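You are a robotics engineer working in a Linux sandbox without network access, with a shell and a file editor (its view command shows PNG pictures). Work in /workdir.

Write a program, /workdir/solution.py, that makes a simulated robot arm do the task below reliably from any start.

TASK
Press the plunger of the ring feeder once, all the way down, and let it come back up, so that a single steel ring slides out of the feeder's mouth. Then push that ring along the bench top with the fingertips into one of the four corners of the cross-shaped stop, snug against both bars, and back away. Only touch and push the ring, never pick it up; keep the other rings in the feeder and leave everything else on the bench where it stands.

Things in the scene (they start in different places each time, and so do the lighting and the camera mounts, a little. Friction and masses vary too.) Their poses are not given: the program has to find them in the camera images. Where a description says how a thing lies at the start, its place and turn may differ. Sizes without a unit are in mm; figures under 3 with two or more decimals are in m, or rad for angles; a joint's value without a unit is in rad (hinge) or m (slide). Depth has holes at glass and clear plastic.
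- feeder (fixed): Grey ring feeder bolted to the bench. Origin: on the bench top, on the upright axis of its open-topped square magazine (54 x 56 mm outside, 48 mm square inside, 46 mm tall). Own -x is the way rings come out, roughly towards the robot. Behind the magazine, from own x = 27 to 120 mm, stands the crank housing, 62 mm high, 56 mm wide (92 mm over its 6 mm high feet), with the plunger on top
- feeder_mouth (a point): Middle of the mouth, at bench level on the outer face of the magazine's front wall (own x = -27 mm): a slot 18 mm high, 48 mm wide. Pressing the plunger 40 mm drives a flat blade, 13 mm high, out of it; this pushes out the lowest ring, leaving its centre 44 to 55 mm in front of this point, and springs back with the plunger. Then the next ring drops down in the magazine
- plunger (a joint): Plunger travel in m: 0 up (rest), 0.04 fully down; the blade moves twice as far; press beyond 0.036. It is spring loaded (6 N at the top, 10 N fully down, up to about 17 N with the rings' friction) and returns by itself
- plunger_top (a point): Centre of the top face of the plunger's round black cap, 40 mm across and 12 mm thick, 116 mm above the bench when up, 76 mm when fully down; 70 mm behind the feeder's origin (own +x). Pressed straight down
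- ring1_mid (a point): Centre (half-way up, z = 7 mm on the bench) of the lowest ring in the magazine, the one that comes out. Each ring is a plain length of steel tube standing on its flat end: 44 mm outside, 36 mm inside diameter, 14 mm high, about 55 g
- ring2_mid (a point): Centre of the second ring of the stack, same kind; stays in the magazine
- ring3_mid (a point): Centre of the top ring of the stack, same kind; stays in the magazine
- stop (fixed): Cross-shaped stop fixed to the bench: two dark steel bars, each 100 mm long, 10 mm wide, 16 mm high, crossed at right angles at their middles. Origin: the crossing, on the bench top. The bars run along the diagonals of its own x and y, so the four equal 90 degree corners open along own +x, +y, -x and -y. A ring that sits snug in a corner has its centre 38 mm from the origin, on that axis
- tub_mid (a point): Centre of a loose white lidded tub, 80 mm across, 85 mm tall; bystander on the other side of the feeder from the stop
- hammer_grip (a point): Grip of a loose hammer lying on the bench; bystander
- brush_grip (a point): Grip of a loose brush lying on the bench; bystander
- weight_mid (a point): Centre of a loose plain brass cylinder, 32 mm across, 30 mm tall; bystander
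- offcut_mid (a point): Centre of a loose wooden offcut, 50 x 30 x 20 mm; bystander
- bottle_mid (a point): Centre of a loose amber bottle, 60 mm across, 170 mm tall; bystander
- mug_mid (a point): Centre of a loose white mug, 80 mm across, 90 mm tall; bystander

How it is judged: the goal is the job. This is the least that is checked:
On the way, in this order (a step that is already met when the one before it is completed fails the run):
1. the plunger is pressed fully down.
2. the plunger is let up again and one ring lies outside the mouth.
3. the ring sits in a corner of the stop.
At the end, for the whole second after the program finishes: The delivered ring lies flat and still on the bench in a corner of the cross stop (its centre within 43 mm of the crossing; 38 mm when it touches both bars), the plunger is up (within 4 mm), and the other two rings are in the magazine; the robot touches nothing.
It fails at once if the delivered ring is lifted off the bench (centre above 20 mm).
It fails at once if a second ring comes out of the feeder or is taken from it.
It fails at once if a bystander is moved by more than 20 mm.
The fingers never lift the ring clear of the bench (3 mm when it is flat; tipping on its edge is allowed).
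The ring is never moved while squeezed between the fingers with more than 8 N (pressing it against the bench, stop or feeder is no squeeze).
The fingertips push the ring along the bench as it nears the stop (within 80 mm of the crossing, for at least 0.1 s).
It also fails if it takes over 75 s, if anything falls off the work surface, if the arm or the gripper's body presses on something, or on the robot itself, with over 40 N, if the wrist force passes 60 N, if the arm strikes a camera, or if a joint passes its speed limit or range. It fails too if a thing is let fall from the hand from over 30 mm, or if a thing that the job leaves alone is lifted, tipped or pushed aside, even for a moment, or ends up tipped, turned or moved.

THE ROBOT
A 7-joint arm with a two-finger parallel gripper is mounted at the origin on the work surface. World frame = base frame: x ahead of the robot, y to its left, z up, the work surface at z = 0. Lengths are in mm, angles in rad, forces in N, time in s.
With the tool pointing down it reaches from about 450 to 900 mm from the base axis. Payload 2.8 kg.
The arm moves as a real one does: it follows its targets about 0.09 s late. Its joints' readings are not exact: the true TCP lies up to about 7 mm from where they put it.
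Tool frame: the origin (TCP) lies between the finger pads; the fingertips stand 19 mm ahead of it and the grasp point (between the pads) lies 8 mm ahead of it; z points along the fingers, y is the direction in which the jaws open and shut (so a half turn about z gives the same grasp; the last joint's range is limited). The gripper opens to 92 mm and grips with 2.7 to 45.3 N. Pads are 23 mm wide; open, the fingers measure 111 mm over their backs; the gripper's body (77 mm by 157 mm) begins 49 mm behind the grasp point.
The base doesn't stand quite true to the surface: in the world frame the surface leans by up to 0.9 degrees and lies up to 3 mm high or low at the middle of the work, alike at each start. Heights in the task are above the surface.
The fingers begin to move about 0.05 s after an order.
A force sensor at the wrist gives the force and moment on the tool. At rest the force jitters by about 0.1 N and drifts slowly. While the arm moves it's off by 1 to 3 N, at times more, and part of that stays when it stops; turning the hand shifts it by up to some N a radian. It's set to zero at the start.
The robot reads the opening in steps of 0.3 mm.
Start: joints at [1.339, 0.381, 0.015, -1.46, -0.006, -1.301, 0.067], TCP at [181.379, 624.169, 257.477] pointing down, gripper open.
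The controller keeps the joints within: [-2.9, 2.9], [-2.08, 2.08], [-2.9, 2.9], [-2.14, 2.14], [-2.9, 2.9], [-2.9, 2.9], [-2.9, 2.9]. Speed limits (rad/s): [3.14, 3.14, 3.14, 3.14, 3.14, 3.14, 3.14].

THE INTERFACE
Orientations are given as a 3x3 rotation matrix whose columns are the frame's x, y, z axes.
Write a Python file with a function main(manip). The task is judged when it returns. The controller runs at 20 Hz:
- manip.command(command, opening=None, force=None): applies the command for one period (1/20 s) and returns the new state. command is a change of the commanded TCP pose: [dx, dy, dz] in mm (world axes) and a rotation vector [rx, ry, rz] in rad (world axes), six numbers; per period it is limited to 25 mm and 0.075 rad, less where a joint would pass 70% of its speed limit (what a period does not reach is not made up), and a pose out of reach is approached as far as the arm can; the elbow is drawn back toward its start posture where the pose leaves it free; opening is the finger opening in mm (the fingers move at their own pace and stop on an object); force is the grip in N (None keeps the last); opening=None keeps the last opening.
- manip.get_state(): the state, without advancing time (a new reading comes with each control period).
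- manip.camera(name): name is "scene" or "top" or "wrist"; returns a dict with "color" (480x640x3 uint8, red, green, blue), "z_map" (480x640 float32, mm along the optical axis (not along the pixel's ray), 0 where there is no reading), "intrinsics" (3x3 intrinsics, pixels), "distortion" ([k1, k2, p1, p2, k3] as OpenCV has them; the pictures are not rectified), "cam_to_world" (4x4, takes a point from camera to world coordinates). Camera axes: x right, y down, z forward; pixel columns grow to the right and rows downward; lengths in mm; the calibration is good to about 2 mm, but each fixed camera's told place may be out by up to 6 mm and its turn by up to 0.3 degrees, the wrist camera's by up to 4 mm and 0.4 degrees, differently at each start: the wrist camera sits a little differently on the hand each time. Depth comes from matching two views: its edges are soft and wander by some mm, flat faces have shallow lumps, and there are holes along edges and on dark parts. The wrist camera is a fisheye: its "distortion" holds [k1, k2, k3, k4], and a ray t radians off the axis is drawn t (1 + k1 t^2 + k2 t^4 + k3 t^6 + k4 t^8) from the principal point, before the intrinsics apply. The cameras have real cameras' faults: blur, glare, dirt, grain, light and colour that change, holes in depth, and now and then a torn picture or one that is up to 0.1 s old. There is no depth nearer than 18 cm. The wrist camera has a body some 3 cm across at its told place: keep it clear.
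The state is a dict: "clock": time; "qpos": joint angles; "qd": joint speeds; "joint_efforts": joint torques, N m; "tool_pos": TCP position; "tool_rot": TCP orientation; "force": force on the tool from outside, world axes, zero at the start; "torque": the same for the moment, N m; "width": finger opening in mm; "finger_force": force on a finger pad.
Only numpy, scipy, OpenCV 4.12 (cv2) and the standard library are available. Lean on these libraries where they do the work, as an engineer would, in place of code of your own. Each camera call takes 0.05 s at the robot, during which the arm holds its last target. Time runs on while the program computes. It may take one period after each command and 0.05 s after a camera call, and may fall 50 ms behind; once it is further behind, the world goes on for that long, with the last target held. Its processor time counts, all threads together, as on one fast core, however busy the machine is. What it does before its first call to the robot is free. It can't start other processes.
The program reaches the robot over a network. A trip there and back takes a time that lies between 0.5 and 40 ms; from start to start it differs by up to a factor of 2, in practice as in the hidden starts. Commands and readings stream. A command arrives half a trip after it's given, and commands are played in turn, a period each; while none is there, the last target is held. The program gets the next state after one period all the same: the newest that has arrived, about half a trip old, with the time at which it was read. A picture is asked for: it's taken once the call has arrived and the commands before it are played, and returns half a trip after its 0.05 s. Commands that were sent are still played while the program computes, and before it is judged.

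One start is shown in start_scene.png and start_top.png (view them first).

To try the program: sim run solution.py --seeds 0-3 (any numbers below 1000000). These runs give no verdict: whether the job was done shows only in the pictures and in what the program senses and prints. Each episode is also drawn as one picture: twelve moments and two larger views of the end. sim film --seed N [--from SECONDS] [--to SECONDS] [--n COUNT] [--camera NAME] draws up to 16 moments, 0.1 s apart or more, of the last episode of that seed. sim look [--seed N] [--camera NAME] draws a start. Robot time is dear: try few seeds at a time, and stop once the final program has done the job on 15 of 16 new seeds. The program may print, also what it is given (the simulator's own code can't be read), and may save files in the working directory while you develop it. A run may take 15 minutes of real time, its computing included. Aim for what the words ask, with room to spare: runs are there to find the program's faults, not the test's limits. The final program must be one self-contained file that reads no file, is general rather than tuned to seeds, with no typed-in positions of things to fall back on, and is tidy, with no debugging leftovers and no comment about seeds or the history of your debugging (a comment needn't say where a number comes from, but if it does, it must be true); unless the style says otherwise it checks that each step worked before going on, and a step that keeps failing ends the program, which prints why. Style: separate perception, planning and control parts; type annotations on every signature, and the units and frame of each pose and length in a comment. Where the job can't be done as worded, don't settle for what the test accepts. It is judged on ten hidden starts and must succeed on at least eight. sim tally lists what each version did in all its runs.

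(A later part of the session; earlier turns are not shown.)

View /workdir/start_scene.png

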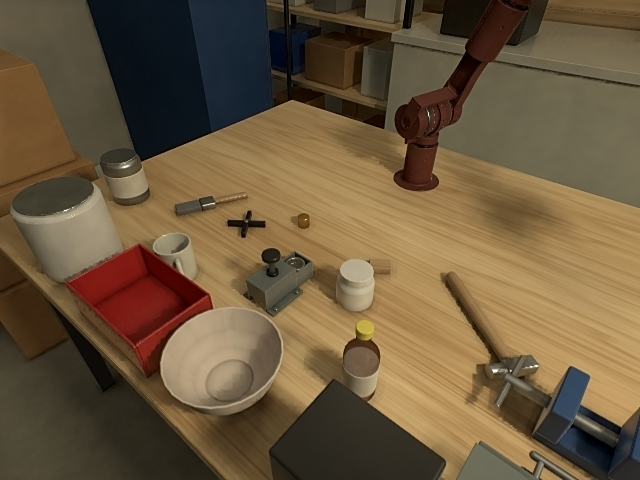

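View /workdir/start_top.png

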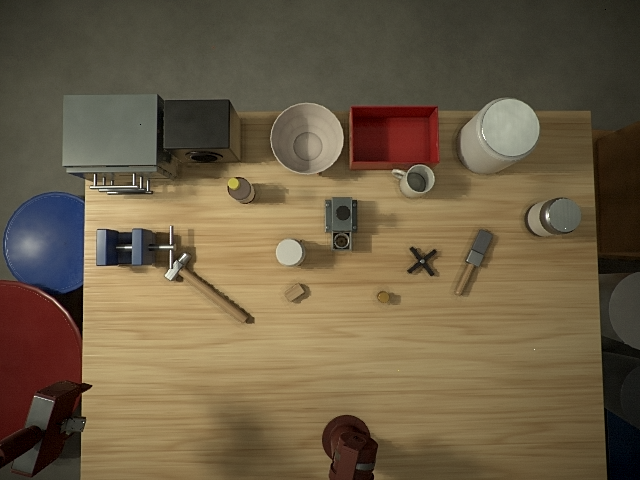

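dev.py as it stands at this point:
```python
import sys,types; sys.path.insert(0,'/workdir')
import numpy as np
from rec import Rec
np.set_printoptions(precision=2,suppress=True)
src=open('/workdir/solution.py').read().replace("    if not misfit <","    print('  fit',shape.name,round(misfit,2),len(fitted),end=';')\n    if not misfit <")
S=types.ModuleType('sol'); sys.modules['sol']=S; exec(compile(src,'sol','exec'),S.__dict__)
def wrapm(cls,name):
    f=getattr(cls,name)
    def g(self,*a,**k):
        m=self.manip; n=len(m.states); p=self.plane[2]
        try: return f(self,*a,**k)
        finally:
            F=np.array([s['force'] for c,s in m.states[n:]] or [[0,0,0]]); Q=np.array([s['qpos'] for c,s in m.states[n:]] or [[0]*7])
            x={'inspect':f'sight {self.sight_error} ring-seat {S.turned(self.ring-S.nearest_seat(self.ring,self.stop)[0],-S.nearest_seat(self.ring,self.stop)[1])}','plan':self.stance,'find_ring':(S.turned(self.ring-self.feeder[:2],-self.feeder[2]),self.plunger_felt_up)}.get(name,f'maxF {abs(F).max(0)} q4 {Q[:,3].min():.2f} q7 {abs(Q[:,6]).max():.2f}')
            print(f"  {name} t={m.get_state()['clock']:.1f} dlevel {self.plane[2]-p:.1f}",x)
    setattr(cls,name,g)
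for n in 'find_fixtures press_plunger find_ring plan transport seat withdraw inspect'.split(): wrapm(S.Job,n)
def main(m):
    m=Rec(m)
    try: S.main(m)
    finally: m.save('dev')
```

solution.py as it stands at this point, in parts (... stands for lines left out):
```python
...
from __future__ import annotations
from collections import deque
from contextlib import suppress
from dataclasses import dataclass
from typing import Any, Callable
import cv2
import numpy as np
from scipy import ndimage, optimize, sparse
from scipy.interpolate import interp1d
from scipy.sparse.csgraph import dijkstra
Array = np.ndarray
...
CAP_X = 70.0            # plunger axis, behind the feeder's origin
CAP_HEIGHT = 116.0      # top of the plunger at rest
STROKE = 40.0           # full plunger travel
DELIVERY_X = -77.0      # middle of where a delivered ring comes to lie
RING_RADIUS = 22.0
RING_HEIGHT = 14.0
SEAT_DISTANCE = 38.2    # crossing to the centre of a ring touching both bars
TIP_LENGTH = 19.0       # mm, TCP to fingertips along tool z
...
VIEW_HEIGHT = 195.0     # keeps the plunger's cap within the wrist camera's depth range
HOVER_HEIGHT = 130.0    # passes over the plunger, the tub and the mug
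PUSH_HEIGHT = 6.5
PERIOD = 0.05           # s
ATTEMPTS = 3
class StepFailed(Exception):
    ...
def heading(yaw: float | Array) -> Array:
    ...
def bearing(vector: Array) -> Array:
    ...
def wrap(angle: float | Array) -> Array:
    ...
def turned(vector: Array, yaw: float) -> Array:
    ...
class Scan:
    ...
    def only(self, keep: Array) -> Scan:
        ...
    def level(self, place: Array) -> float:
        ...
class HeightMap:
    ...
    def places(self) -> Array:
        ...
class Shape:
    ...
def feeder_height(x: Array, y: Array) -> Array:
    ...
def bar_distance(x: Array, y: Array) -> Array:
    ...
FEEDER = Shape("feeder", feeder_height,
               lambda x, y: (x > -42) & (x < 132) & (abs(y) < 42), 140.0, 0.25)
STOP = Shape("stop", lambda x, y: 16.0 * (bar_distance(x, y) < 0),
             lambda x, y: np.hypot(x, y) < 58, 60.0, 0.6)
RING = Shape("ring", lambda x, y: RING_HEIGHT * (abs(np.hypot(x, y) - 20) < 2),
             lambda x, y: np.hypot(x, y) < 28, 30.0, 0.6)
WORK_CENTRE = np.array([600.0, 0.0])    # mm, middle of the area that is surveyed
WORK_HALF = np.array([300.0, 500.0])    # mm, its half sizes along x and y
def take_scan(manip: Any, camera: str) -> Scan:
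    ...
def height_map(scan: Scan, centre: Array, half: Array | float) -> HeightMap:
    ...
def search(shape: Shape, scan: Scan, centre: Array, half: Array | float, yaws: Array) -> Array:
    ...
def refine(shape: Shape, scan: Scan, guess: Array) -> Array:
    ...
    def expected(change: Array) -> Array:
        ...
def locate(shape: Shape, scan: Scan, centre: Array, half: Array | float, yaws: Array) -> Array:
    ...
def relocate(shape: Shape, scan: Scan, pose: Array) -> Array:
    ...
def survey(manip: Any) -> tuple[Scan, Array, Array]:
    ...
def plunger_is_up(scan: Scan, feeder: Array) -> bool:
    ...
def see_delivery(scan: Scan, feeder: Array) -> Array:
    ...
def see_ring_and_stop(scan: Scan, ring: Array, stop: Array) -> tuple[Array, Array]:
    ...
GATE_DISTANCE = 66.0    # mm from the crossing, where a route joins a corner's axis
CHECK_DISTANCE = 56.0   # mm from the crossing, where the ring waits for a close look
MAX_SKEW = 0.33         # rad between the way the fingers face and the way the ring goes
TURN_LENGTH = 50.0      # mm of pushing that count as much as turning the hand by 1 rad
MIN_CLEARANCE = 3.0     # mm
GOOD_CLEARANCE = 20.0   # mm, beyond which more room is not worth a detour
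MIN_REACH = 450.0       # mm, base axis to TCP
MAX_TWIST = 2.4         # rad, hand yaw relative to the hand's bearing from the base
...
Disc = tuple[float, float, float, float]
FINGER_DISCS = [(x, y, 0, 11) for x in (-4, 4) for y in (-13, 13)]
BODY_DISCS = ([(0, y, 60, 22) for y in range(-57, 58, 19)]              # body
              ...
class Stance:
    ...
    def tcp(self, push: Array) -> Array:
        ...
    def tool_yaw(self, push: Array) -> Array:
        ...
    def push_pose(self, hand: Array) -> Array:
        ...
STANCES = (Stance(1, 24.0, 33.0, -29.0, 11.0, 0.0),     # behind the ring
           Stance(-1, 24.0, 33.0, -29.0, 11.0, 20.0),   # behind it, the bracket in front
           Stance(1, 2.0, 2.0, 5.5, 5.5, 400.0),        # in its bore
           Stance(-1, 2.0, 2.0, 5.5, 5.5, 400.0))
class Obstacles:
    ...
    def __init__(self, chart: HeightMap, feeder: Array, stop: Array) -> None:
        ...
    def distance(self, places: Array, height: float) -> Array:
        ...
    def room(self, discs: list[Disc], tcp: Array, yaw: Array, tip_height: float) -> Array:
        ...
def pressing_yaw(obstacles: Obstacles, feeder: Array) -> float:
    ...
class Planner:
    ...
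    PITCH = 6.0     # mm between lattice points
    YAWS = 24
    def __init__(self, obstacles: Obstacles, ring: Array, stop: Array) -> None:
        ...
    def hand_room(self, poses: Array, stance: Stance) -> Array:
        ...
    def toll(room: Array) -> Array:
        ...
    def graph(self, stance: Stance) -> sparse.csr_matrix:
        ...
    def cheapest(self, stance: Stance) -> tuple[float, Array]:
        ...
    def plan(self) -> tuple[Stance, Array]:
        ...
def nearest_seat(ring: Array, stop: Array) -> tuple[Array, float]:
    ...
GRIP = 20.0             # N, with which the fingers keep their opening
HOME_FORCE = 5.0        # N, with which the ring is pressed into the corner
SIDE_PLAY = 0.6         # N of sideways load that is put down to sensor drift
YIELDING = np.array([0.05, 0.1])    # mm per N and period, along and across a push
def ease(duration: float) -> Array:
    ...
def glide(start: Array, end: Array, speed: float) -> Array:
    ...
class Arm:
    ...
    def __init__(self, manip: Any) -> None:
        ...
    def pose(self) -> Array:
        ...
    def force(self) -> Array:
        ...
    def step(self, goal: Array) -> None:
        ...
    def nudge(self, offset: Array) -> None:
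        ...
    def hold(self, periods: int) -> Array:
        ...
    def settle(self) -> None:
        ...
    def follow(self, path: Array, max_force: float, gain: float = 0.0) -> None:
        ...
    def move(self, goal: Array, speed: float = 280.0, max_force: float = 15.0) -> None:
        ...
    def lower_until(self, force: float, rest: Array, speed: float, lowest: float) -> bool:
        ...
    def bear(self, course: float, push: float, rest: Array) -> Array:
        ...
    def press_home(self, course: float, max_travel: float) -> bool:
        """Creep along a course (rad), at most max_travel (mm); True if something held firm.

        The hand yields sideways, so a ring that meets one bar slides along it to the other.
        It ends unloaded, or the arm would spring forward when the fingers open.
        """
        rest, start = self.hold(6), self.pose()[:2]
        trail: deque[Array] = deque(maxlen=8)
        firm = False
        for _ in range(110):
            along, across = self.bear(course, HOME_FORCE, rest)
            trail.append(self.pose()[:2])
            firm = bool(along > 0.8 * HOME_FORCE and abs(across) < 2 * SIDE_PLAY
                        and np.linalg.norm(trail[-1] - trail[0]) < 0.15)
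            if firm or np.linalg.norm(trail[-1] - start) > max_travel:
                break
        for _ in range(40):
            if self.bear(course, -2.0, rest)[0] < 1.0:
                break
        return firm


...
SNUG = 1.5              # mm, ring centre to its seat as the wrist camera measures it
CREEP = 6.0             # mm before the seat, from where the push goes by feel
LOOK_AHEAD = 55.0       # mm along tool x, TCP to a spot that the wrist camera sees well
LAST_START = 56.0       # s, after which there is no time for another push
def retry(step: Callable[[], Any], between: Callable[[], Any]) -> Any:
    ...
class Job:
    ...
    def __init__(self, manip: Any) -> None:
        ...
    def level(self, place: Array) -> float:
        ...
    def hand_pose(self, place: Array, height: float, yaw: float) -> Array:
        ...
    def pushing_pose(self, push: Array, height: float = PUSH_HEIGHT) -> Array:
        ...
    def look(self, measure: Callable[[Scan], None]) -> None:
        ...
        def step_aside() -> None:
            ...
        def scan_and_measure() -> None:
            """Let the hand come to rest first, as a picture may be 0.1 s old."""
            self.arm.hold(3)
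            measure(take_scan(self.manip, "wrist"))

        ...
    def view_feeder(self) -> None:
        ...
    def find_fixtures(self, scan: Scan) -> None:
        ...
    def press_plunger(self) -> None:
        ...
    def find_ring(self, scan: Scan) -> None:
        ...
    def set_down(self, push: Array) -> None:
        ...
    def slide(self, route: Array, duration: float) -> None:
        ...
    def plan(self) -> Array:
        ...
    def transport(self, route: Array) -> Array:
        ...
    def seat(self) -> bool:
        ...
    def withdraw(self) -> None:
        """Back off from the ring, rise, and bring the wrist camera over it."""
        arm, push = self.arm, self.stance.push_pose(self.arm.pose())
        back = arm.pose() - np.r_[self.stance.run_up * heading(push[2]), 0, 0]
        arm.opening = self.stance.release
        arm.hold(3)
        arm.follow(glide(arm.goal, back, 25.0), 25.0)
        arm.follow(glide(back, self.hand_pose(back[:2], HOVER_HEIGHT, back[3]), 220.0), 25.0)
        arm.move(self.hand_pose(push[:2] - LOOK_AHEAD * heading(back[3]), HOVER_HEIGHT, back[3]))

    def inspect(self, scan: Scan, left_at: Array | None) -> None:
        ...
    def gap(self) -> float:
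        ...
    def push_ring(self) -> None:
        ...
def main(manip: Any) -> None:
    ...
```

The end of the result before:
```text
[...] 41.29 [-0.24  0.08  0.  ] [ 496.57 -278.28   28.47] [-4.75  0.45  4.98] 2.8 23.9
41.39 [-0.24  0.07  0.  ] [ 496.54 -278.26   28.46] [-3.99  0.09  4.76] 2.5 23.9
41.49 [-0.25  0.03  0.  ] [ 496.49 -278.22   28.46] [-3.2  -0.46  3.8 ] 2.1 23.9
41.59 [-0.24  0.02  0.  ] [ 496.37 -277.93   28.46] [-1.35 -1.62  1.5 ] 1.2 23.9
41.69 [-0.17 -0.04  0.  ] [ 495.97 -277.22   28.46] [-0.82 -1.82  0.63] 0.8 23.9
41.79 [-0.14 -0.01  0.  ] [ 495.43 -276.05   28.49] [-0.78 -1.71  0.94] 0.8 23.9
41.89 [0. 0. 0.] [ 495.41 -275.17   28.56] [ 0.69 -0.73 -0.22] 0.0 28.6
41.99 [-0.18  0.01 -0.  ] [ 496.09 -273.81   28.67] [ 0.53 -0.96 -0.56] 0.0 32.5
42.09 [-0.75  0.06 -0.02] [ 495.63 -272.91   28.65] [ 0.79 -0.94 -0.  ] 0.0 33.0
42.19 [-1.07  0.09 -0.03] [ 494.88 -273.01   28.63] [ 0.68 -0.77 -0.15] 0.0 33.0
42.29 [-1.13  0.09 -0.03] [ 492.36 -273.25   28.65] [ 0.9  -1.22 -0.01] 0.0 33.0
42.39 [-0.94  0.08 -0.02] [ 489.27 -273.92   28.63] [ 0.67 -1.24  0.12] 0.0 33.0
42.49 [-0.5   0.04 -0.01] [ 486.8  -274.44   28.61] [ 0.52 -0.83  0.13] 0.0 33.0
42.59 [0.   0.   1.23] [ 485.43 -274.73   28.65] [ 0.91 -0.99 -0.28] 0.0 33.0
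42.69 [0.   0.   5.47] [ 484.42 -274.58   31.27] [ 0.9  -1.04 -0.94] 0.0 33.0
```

```bash
cd /workdir; python3 - <<'E'
s=open('solution.py').read()
def rep(a,b):
    global s
    assert s.count(a)==1,(a,s.count(a))
    s=s.replace(a,b)
rep("if self.bear(course, -2.0, rest)[0] < 1.0:","if self.bear(course, -HOME_FORCE, rest)[0] < 0.75 * HOME_FORCE:")
rep("It ends unloaded, or the arm would spring forward when the fingers open.","Then it eases off, or the arm would spring forward when the fingers open.")
rep("""        arm.hold(3)
        arm.follow(glide(arm.goal, back, 25.0), 25.0)
""","""        arm.follow(glide(arm.goal, back, 35.0), 25.0)
""")
rep("along > 0.8 * HOME_FORCE","along > 0.9 * HOME_FORCE")
open('solution.py','w').write(s)
E
sim run dev.py --seeds 208,105,209 | grep -v "drawn\|printed"| tee o.txt | grep "^seed\|seat\|withdraw\|done\|gave"; python3 - <<'E'
import pickle,re,numpy as np
np.set_printoptions(precision=2,suppress=True)
for f in re.findall(r'/workdir/data/dev\S*pkl',open('o.txt').read()):
    st,fr=pickle.load(open(f,'rb')); i=max(k for k in range(1,len(st)) if st[k][1]['width']>25>=st[k-1][1]['width'])
    for c,s in st[i-7:i+9]: print(round(s['clock'],2),np.array(c[:3]),s['tool_pos'],s['force'],round(s['finger_force'],1),round(s['width'],1))
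    print()
E
```

```text
seed 208: ran (40.09 s, 0.82 s of it while the program computed)
      withdraw t=26.8 dlevel 0.0 maxF [1.13 1.03 1.37] q4 -2.01 q7 1.38
      fit stop 0.13 3443;  fit ring 0.13 789;  fit stop 0.06 3187;  inspect t=27.1 dlevel -0.4 sight [-2.05  2.08] ring-seat [-20.84  -2.65]
    ring 21.0 mm from its seat
      seat t=36.5 dlevel 0.0 maxF [3.02 6.52 4.32] q4 -2.01 q7 1.38
      withdraw t=38.4 dlevel 0.0 maxF [1.44 2.24 1.28] q4 -2.01 q7 1.34
      fit stop 0.22 3438;  fit ring 0.13 656;  fit stop 0.04 2858;  inspect t=38.8 dlevel 0.0 sight [-2.05  2.08] ring-seat [-0.53  0.36]
    ring 0.6 mm from its seat
    done: the ring is snug in a corner of the stop
seed 105: ran (44.33 s, 0.85 s of it while the program computed)
      withdraw t=32.5 dlevel 0.0 maxF [2.   1.6  1.47] q4 -1.93 q7 0.36
      fit stop 0.15 3359;  fit ring 0.14 776;  fit stop 0.05 3016;  inspect t=32.9 dlevel 0.4 sight [-1.8   3.37] ring-seat [-14.55  -2.96]
    ring 14.8 mm from its seat
      seat t=41.0 dlevel 0.0 maxF [4.85 1.73 4.83] q4 -1.92 q7 0.37
      withdraw t=42.6 dlevel 0.0 maxF [1.91 2.   1.09] q4 -1.89 q7 0.37
      fit stop 0.22 3373;  fit ring 0.14 647;  fit stop 0.04 2813;  inspect t=43.0 dlevel -0.0 sight [-1.8   3.37] ring-seat [-0.81 -0.3 ]
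    ring 0.9 mm from its seat
    done: the ring is snug in a corner of the stop
seed 209: ran (43.23 s, 0.96 s of it while the program computed)
      withdraw t=31.4 dlevel 0.0 maxF [1.36 2.41 1.13] q4 -1.85 q7 1.35
      fit stop 0.13 3412;  fit ring 0.15 781;  fit stop 0.05 3140;  inspect t=31.8 dlevel -0.5 sight [-1.01 -0.6 ] ring-seat [-19.43   2.57]
    ring 19.6 mm from its seat
      seat t=39.5 dlevel 0.0 maxF [2.15 4.54 4.69] q4 -1.86 q7 1.35
      withdraw t=41.5 dlevel 0.0 maxF [1.12 2.27 1.51] q4 -1.85 q7 1.32
      fit stop 0.22 3385;  fit ring 0.14 655;  fit stop 0.04 2820;  inspect t=41.9 dlevel -0.0 sight [-1.01 -0.6 ] ring-seat [-0.29 -0.43]
    ring 0.5 mm from its seat
    done: the ring is snug in a corner of the stop
36.3 [-0.02 -0.25  0.  ] [505.56  76.02  31.15] [-0.74 -4.79  2.13] 2.4 23.9
36.35 [-0.02 -0.25  0.  ] [505.48  76.03  31.15] [-0.14 -4.94  1.72] 2.4 23.9
36.4 [-0.02 -0.25  0.  ] [505.31  76.02  31.17] [ 0.74 -4.51  1.17] 2.1 23.9
36.45 [ 0.04 -0.25  0.  ] [505.04  76.01  31.17] [ 0.86 -3.91  0.56] 1.9 23.9
36.5 [ 0.05 -0.25  0.  ] [505.02  75.97  31.18] [ 0.84 -3.34  0.36] 1.7 23.9
36.55 [ 0.04 -0.25  0.  ] [505.03  75.93  31.18] [ 0.77 -2.84  0.62] 1.4 23.9
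36.6 [ 0.05 -0.33 -0.  ] [505.04  75.86  31.16] [ 0.54 -2.24  0.16] 1.2 23.9
36.65 [ 0.12 -0.88 -0.  ] [504.21  77.12  30.98] [-0.14 -0.07  0.82] 0.6 28.6
36.7 [ 0.17 -1.28 -0.01] [503.2   77.4   30.98] [ 0.23 -1.86  0.96] 0.8 31.6
36.75 [ 0.21 -1.52 -0.01] [502.99  77.15  30.92] [-0.21  0.48  0.48] 0.1 32.5
36.8 [ 0.22 -1.6  -0.01] [503.25  76.07  30.87] [ 0.27  0.11 -0.3 ] 0.0 32.7
36.85 [ 0.21 -1.52 -0.01] [503.48  75.14  30.91] [ 0.22 -0.3  -0.19] 0.0 33.0
36.9 [ 0.17 -1.28 -0.01] [503.68  74.2   30.96] [-0.27  0.8  -0.17] 0.0 33.0
36.95 [ 0.12 -0.88 -0.  ] [504.18  71.81  31.02] [-0.2   0.1  -0.02] 0.0 33.0
37.0 [ 0.05 -0.33 -0.  ] [504.57  69.6   31.09] [ 0.55  0.17 -0.08] 0.0 33.0
37.05 [0.   0.   1.23] [504.76  67.9   31.19] [ 0.07  0.29 -0.48] 0.0 33.0

40.73 [-0.24  0.09  0.  ] [ 496.55 -278.23   28.43] [-4.46  0.43  4.83] 2.7 23.9
40.78 [-0.24  0.08  0.  ] [ 496.53 -278.22   28.43] [-4.07 -0.02  4.65] 2.5 23.9
40.83 [-0.25  0.04  0.  ] [ 496.51 -278.21   28.44] [-3.7  -0.11  4.22] 2.3 23.9
40.88 [-0.25  0.03  0.  ] [ 496.49 -278.19   28.44] [-3.16 -0.53  3.75] 2.0 23.9
40.93 [-0.25  0.03  0.  ] [ 496.43 -278.13   28.46] [-2.37 -1.18  2.84] 1.5 23.9
40.98 [-0.25  0.03  0.  ] [ 496.34 -277.99   28.45] [-1.4  -1.73  1.32] 1.0 23.9
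41.03 [-0.36 -0.03 -0.01] [ 496.21 -277.68   28.46] [-0.24 -2.    0.55] 0.5 23.9
41.08 [-0.96 -0.08 -0.03] [ 496.11 -277.05   28.41] [ 0.47 -1.06  0.19] 0.0 28.6
41.13 [-1.35 -0.11 -0.04] [ 496.09 -276.39   28.39] [ 0.65 -0.71  0.05] 0.0 31.6
41.18 [-1.55 -0.13 -0.05] [ 495.88 -275.47   28.42] [ 1.02 -0.55  0.15] 0.0 32.5
41.23 [-1.55 -0.13 -0.05] [ 494.71 -274.06   28.42] [ 1.14  0.15 -0.45] 0.0 32.7
41.28 [-1.35 -0.11 -0.04] [ 492.74 -273.99   28.43] [ 0.85 -0.52 -0.42] 0.0 33.0
41.33 [-0.96 -0.08 -0.03] [ 490.73 -274.24   28.46] [ 0.76 -0.81  0.15] 0.0 33.0
41.38 [-0.36 -0.03 -0.01] [ 488.96 -274.54   28.49] [ 0.71 -0.6   0.26] 0.0 33.0
41.43 [0.   0.   1.23] [ 487.5  -274.78   28.59] [ 0.69 -0.93 -0.18] 0.0 33.0
41.48 [0.  0.  3.5] [ 486.45 -274.94   29.3 ] [ 0.53 -0.67 -0.82] 0.0 33.0

39.27 [-0.14  0.24  0.  ] [ 553.8  -165.42   29.16] [-1.71  4.16  4.28] 2.6 23.9
39.33 [-0.12  0.24  0.  ] [ 553.8  -165.4    29.12] [-1.62  4.15  4.69] 2.5 23.9
39.38 [-0.11  0.24  0.  ] [ 553.79 -165.38   29.13] [-1.33  3.46  4.24] 2.3 23.9
39.42 [-0.09  0.24  0.  ] [ 553.77 -165.35   29.12] [-0.86  2.97  4.3 ] 2.1 23.9
39.48 [-0.05  0.25  0.  ] [ 553.71 -165.29   29.13] [-0.43  2.3   3.25] 1.7 23.9
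39.52 [-0.02  0.25  0.  ] [ 553.62 -165.21   29.13] [0.56 1.35 2.19] 1.3 23.9
39.58 [ 0.04  0.39 -0.01] [ 553.54 -165.12   29.13] [0.87 0.15 1.51] 0.9 23.9
39.62 [ 0.1   1.04 -0.03] [ 553.17 -165.16   28.85] [ 0.26 -1.43  0.13] 0.0 28.6
39.67 [ 0.14  1.46 -0.04] [ 552.69 -164.82   28.68] [-0.12 -0.91  0.07] 0.0 31.6
39.73 [ 0.17  1.68 -0.04] [ 552.35 -164.16   28.69] [-0.21 -0.74  0.12] 0.0 32.5
39.77 [ 0.17  1.68 -0.04] [ 552.15 -163.17   28.78] [-0.13 -0.78 -0.11] 0.0 32.7
39.83 [ 0.14  1.46 -0.04] [ 552.15 -161.57   28.89] [ 0.13 -0.85  0.05] 0.0 33.0
39.88 [ 0.1   1.04 -0.03] [ 552.42 -159.26   28.99] [ 0.16 -1.1   0.25] 0.0 33.0
39.92 [ 0.04  0.39 -0.01] [ 552.82 -156.76   29.09] [ 0.11 -1.04  0.36] 0.0 33.0
39.98 [0.   0.   1.23] [ 553.36 -154.22   29.22] [ 0.46 -0.11  0.1 ] 0.0 33.0
40.02 [0.  0.  3.5] [ 553.5  -153.81   29.96] [ 0.29 -1.76 -0.39] 0.0 33.0
```

```bash
cd /workdir; md5sum solution.py; sim run solution.py --seeds 300-307 | grep -v "printed" | tee v1.txt | grep -v drawn
```

```text
dbfabd3c8257f5897503328e91991ce4  solution.py
seed 300: ran (47.06 s, 0.68 s of it while the program computed)
  peaks (forces smoothed over 0.04 s; joint_speed as a share of its limit): {'wrist_N': 29.46, 'joint_speed': 0.34}
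    plunger pressed 40.4 mm
    ring 22.7 mm from its seat
    ring 0.5 mm from its seat
    done: the ring is snug in a corner of the stop
seed 301: ran (53.54 s, 0.7 s of it while the program computed)
  peaks (forces smoothed over 0.04 s; joint_speed as a share of its limit): {'wrist_N': 29.22, 'joint_speed': 0.39}
    plunger pressed 40.4 mm
    ring 17.4 mm from its seat
    ring 1.8 mm from its seat
    ring 1.0 mm from its seat
    done: the ring is snug in a corner of the stop
seed 302: ran (43.1 s, 0.62 s of it while the program computed)
  peaks (forces smoothed over 0.04 s; joint_speed as a share of its limit): {'wrist_N': 30.26, 'joint_speed': 0.39}
    plunger pressed 40.4 mm
    ring 20.3 mm from its seat
    ring 0.8 mm from its seat
    done: the ring is snug in a corner of the stop
seed 303: ran (42.88 s, 0.69 s of it while the program computed)
  peaks (forces smoothed over 0.04 s; joint_speed as a share of its limit): {'wrist_N': 28.99, 'joint_speed': 0.39}
    plunger pressed 40.4 mm
    ring 22.2 mm from its seat
    ring 0.4 mm from its seat
    done: the ring is snug in a corner of the stop
seed 304: ran (42.79 s, 0.56 s of it while the program computed)
  peaks (forces smoothed over 0.04 s; joint_speed as a share of its limit): {'wrist_N': 29.64, 'joint_speed': 0.39}
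    plunger pressed 40.4 mm
    ring 13.6 mm from its seat
    ring 0.5 mm from its seat
    done: the ring is snug in a corner of the stop
seed 305: ran (39.73 s, 0.56 s of it while the program computed)
  peaks (forces smoothed over 0.04 s; joint_speed as a share of its limit): {'wrist_N': 28.84, 'joint_speed': 0.4}
    plunger pressed 40.4 mm
    ring 15.6 mm from its seat
    ring 0.6 mm from its seat
    done: the ring is snug in a corner of the stop
seed 306: ran (39.6 s, 0.57 s of it while the program computed)
  peaks (forces smoothed over 0.04 s; joint_speed as a share of its limit): {'wrist_N': 29.33, 'joint_speed': 0.38}
    plunger pressed 40.4 mm
    ring 14.8 mm from its seat
    ring 0.4 mm from its seat
    done: the ring is snug in a corner of the stop
seed 307: ran (38.13 s, 0.54 s of it while the program computed)
  peaks (forces smoothed over 0.04 s; joint_speed as a share of its limit): {'wrist_N': 29.47, 'joint_speed': 0.39}
    plunger pressed 40.4 mm
    ring 13.2 mm from its seat
    ring 0.8 mm from its seat
    done: the ring is snug in a corner of the stop
8 run
```

```bash
cd /workdir; sim run solution.py --seeds 308-315 | grep -v "printed" | tee v2.txt | grep -v drawn
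python3 - <<'E'
import subprocess,cv2,numpy as np
T=[];D=[]
for s in range(300,316):
    p=subprocess.run(f'sim film --seed {s} --n 2 --camera top',shell=True,capture_output=True,text=True).stdout.split()[-1]
    im=cv2.imread(p); a,b=im[:,:600],im[:,600:]
    sl=np.s_[130:330,160:480]
    T.append(cv2.resize(b[sl],None,fx=1.5,fy=1.5,interpolation=cv2.INTER_CUBIC))
    g=[cv2.GaussianBlur(cv2.cvtColor(x,cv2.COLOR_BGR2GRAY),(0,0),.7) for x in (a,b)]
    D.append(cv2.resize(np.dstack([g[0],g[0],g[1]])[sl],None,fx=1.5,fy=1.5,interpolation=cv2.INTER_CUBIC))
for n,L in (('m.png',T),('m2.png',D)): cv2.imwrite(n,np.vstack([np.hstack(L[i:i+4]) for i in range(0,16,4)]))
import re
W=[cv2.resize(cv2.imread(f)[835:935,243:343],None,fx=3,fy=3,interpolation=cv2.INTER_CUBIC) for f in re.findall(r'/workdir/pics/film\S*png',open('v1.txt').read()+open('v2.txt').read())]
cv2.imwrite('m3.png',np.vstack([np.hstack(W[i:i+4]) for i in range(0,16,4)]))
E
```

View /workdir/m2.png

View /workdir/m3.png

```text
seed 308: ran (44.73 s, 0.6 s of it while the program computed)
  peaks (forces smoothed over 0.04 s; joint_speed as a share of its limit): {'wrist_N': 30.51, 'joint_speed': 0.35}
    plunger pressed 40.4 mm
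    ring 16.9 mm from its seat
    ring 0.4 mm from its seat
    done: the ring is snug in a corner of the stop
seed 309: ran (41.08 s, 0.36 s of it while the program computed)
  peaks (forces smoothed over 0.04 s; joint_speed as a share of its limit): {'wrist_N': 28.73, 'joint_speed': 0.39}
    plunger pressed 40.4 mm
    ring 19.3 mm from its seat
    ring 0.8 mm from its seat
    done: the ring is snug in a corner of the stop
seed 310: ran (40.88 s, 0.46 s of it while the program computed)
  peaks (forces smoothed over 0.04 s; joint_speed as a share of its limit): {'wrist_N': 29.32, 'joint_speed': 0.39}
    plunger pressed 40.4 mm
    ring 19.5 mm from its seat
    ring 1.1 mm from its seat
    done: the ring is snug in a corner of the stop
seed 311: ran (40.72 s, 0.39 s of it while the program computed)
  peaks (forces smoothed over 0.04 s; joint_speed as a share of its limit): {'wrist_N': 29.59, 'joint_speed': 0.41}
    plunger pressed 40.4 mm
    ring 17.7 mm from its seat
    ring 0.4 mm from its seat
    done: the ring is snug in a corner of the stop
seed 312: ran (43.03 s, 0.49 s of it while the program computed)
  peaks (forces smoothed over 0.04 s; joint_speed as a share of its limit): {'wrist_N': 28.56, 'joint_speed': 0.39}
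    plunger pressed 40.4 mm
    ring 22.7 mm from its seat
    ring 0.3 mm from its seat
    done: the ring is snug in a corner of the stop
seed 313: ran (41.08 s, 0.49 s of it while the program computed)
  peaks (forces smoothed over 0.04 s; joint_speed as a share of its limit): {'wrist_N': 28.91, 'joint_speed': 0.4}
    plunger pressed 40.4 mm
    ring 20.0 mm from its seat
    ring 0.7 mm from its seat
    done: the ring is snug in a corner of the stop
seed 314: ran (40.33 s, 0.45 s of it while the program computed)
  peaks (forces smoothed over 0.04 s; joint_speed as a share of its limit): {'wrist_N': 28.47, 'joint_speed': 0.39}
    plunger pressed 40.4 mm
    ring 20.4 mm from its seat
    ring 0.9 mm from its seat
    done: the ring is snug in a corner of the stop
seed 315: ran (40.54 s, 0.41 s of it while the program computed)
  peaks (forces smoothed over 0.04 s; joint_speed as a share of its limit): {'wrist_N': 28.88, 'joint_speed': 0.39}
    plunger pressed 40.4 mm
    ring 17.3 mm from its seat
    ring 0.7 mm from its seat
    done: the ring is snug in a corner of the stop
8 run
```

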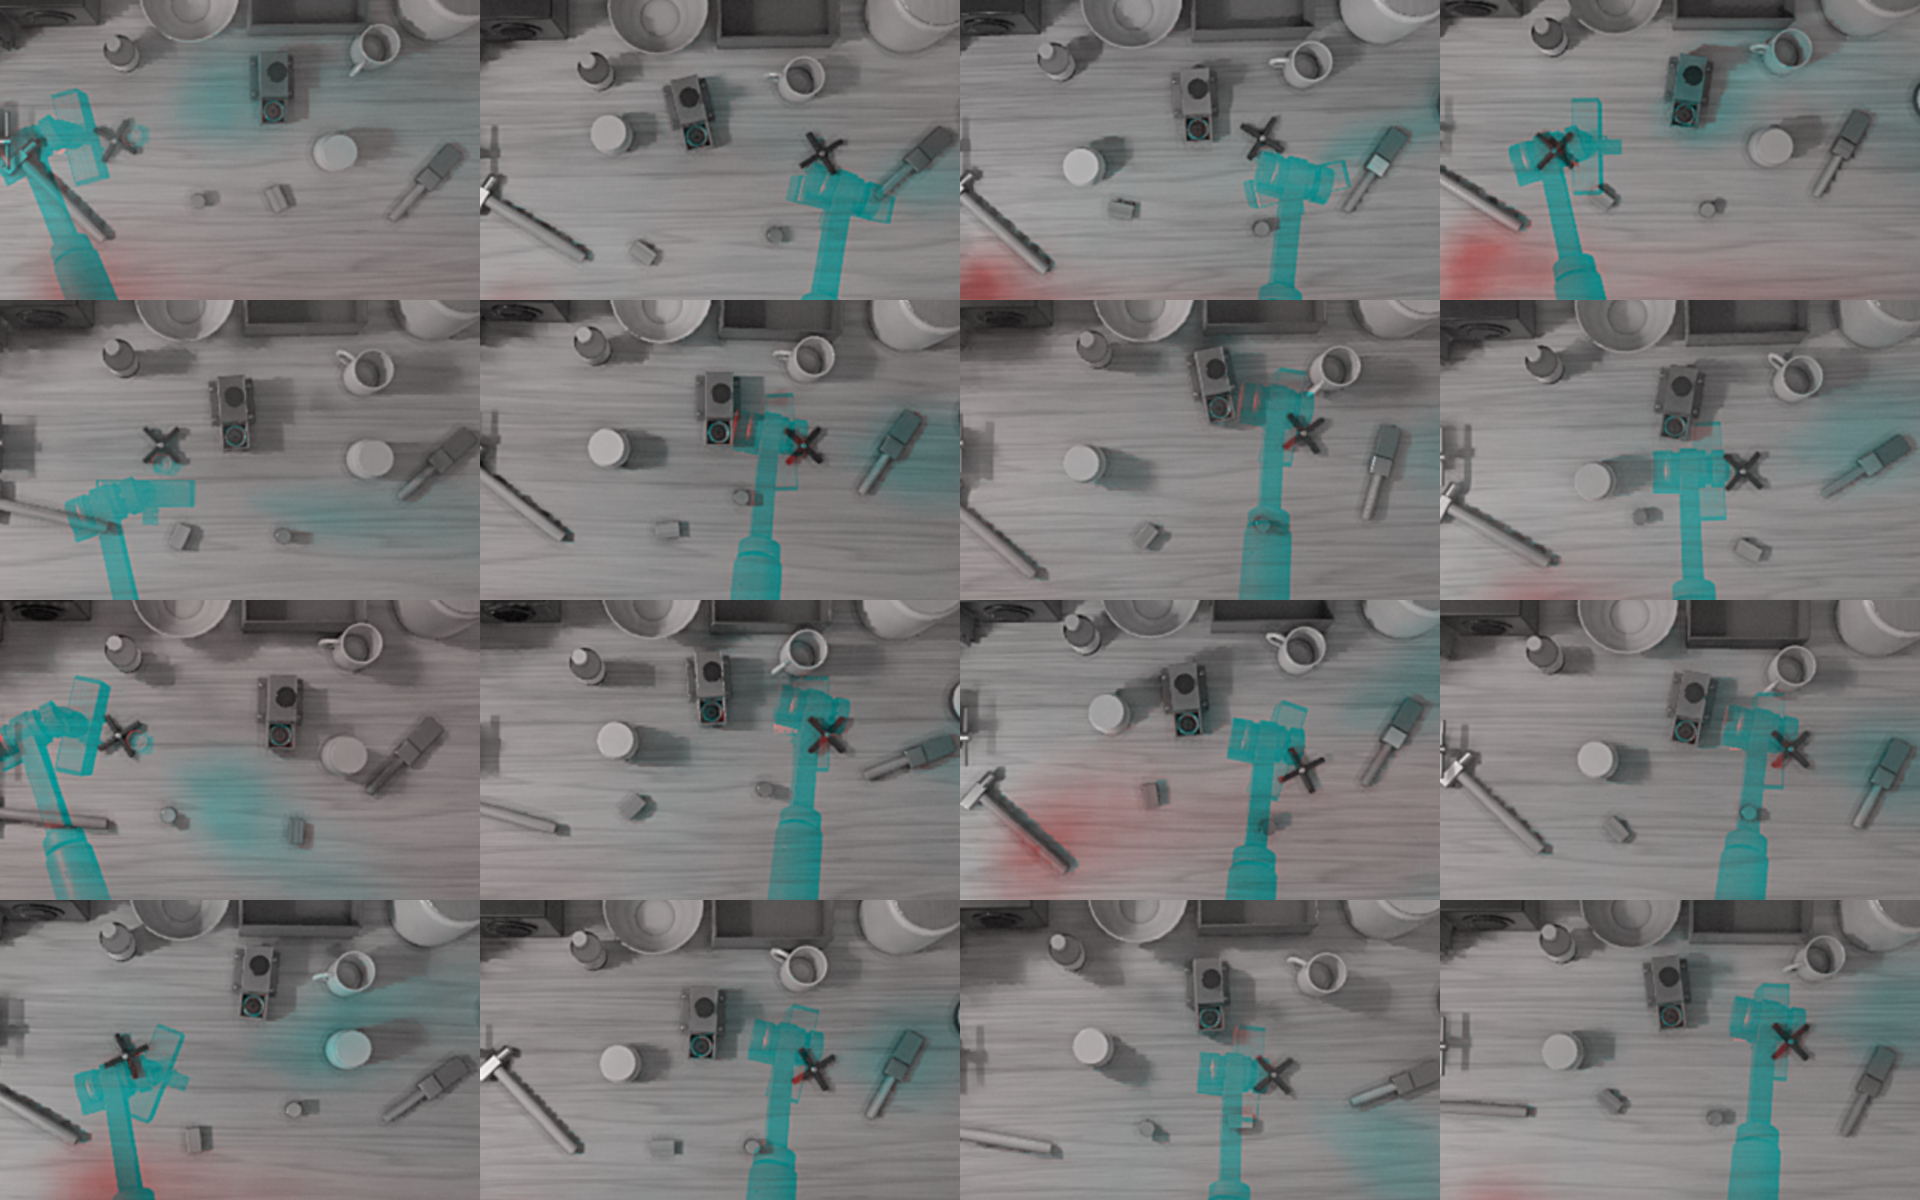

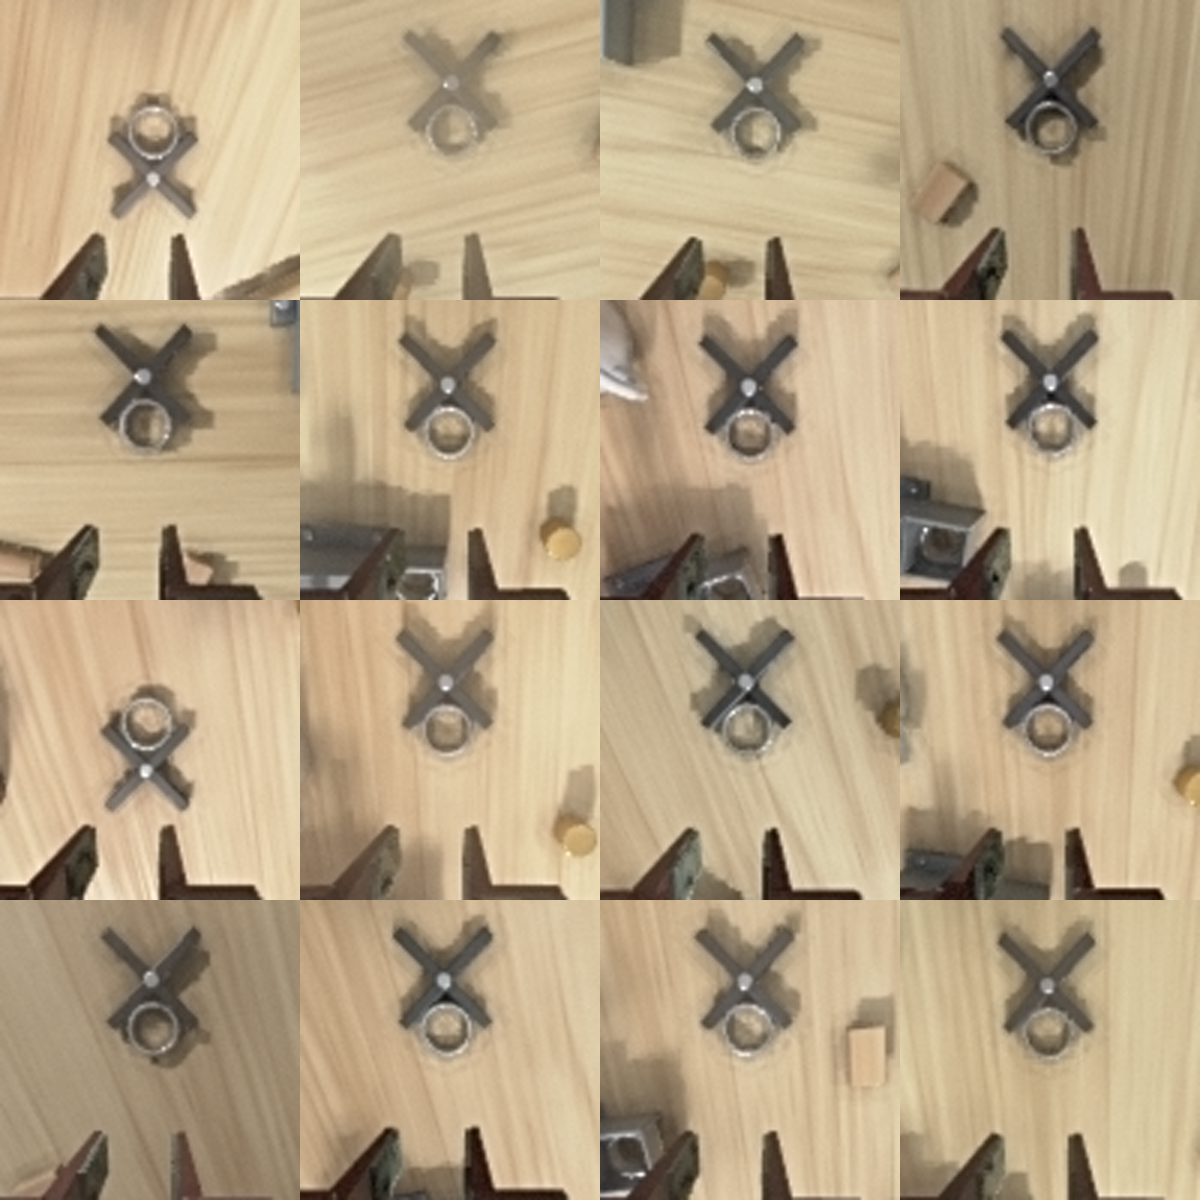

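```bash
cd /workdir; sim tally; md5sum solution.py; grep -n -i "seed\|open(\|debug" solution.py; awk 'length>100' solution.py; rm -rf data __pycache__ base.py cap.py dev.py e1.py rec.py t?.py u.py sv.pkl m*.png o.txt v?.txt seeds.txt; ls
```

```text
version 1, cap.py: 2 runs, on seeds 1-2; peak wrist force 0 N, highest fall 0 mm, largest shift of a thing to be left alone 0 mm
version 2, e1.py: 1 runs, on seeds 2; peak wrist force 32 N, highest fall 2 mm, largest shift of a thing to be left alone 0 mm
version 3, cap.py: 20 runs, on seeds 10-29; peak wrist force 0 N, highest fall 0 mm, largest shift of a thing to be left alone 0 mm
version 4, dev.py: 4 runs, on seeds 2,11,21,29; peak wrist force 31 N, highest fall 2 mm, largest shift of a thing to be left alone 0 mm
version 5, solution.py: 10 runs, on seeds 100-109; peak wrist force 30 N, highest fall 2 mm, largest shift of a thing to be left alone 0 mm
version 6, dev.py: 4 runs, on seeds 26,103,105; peak wrist force 30 N, highest fall 2 mm, largest shift of a thing to be left alone 0 mm
version 7, solution.py: 10 runs, on seeds 200-209; peak wrist force 31 N, highest fall 2 mm, largest shift of a thing to be left alone 0 mm
version 8, dev.py: 8 runs, on seeds 21,105,208-209; peak wrist force 31 N, highest fall 2 mm, largest shift of a thing to be left alone 0 mm
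version 9, solution.py as it stands: 16 runs, on seeds 300-315; peak wrist force 30 N, highest fall 2 mm, largest shift of a thing to be left alone 0 mm
dbfabd3c8257f5897503328e91991ce4  solution.py
pics
solution.py
start_scene.png
start_top.png
```

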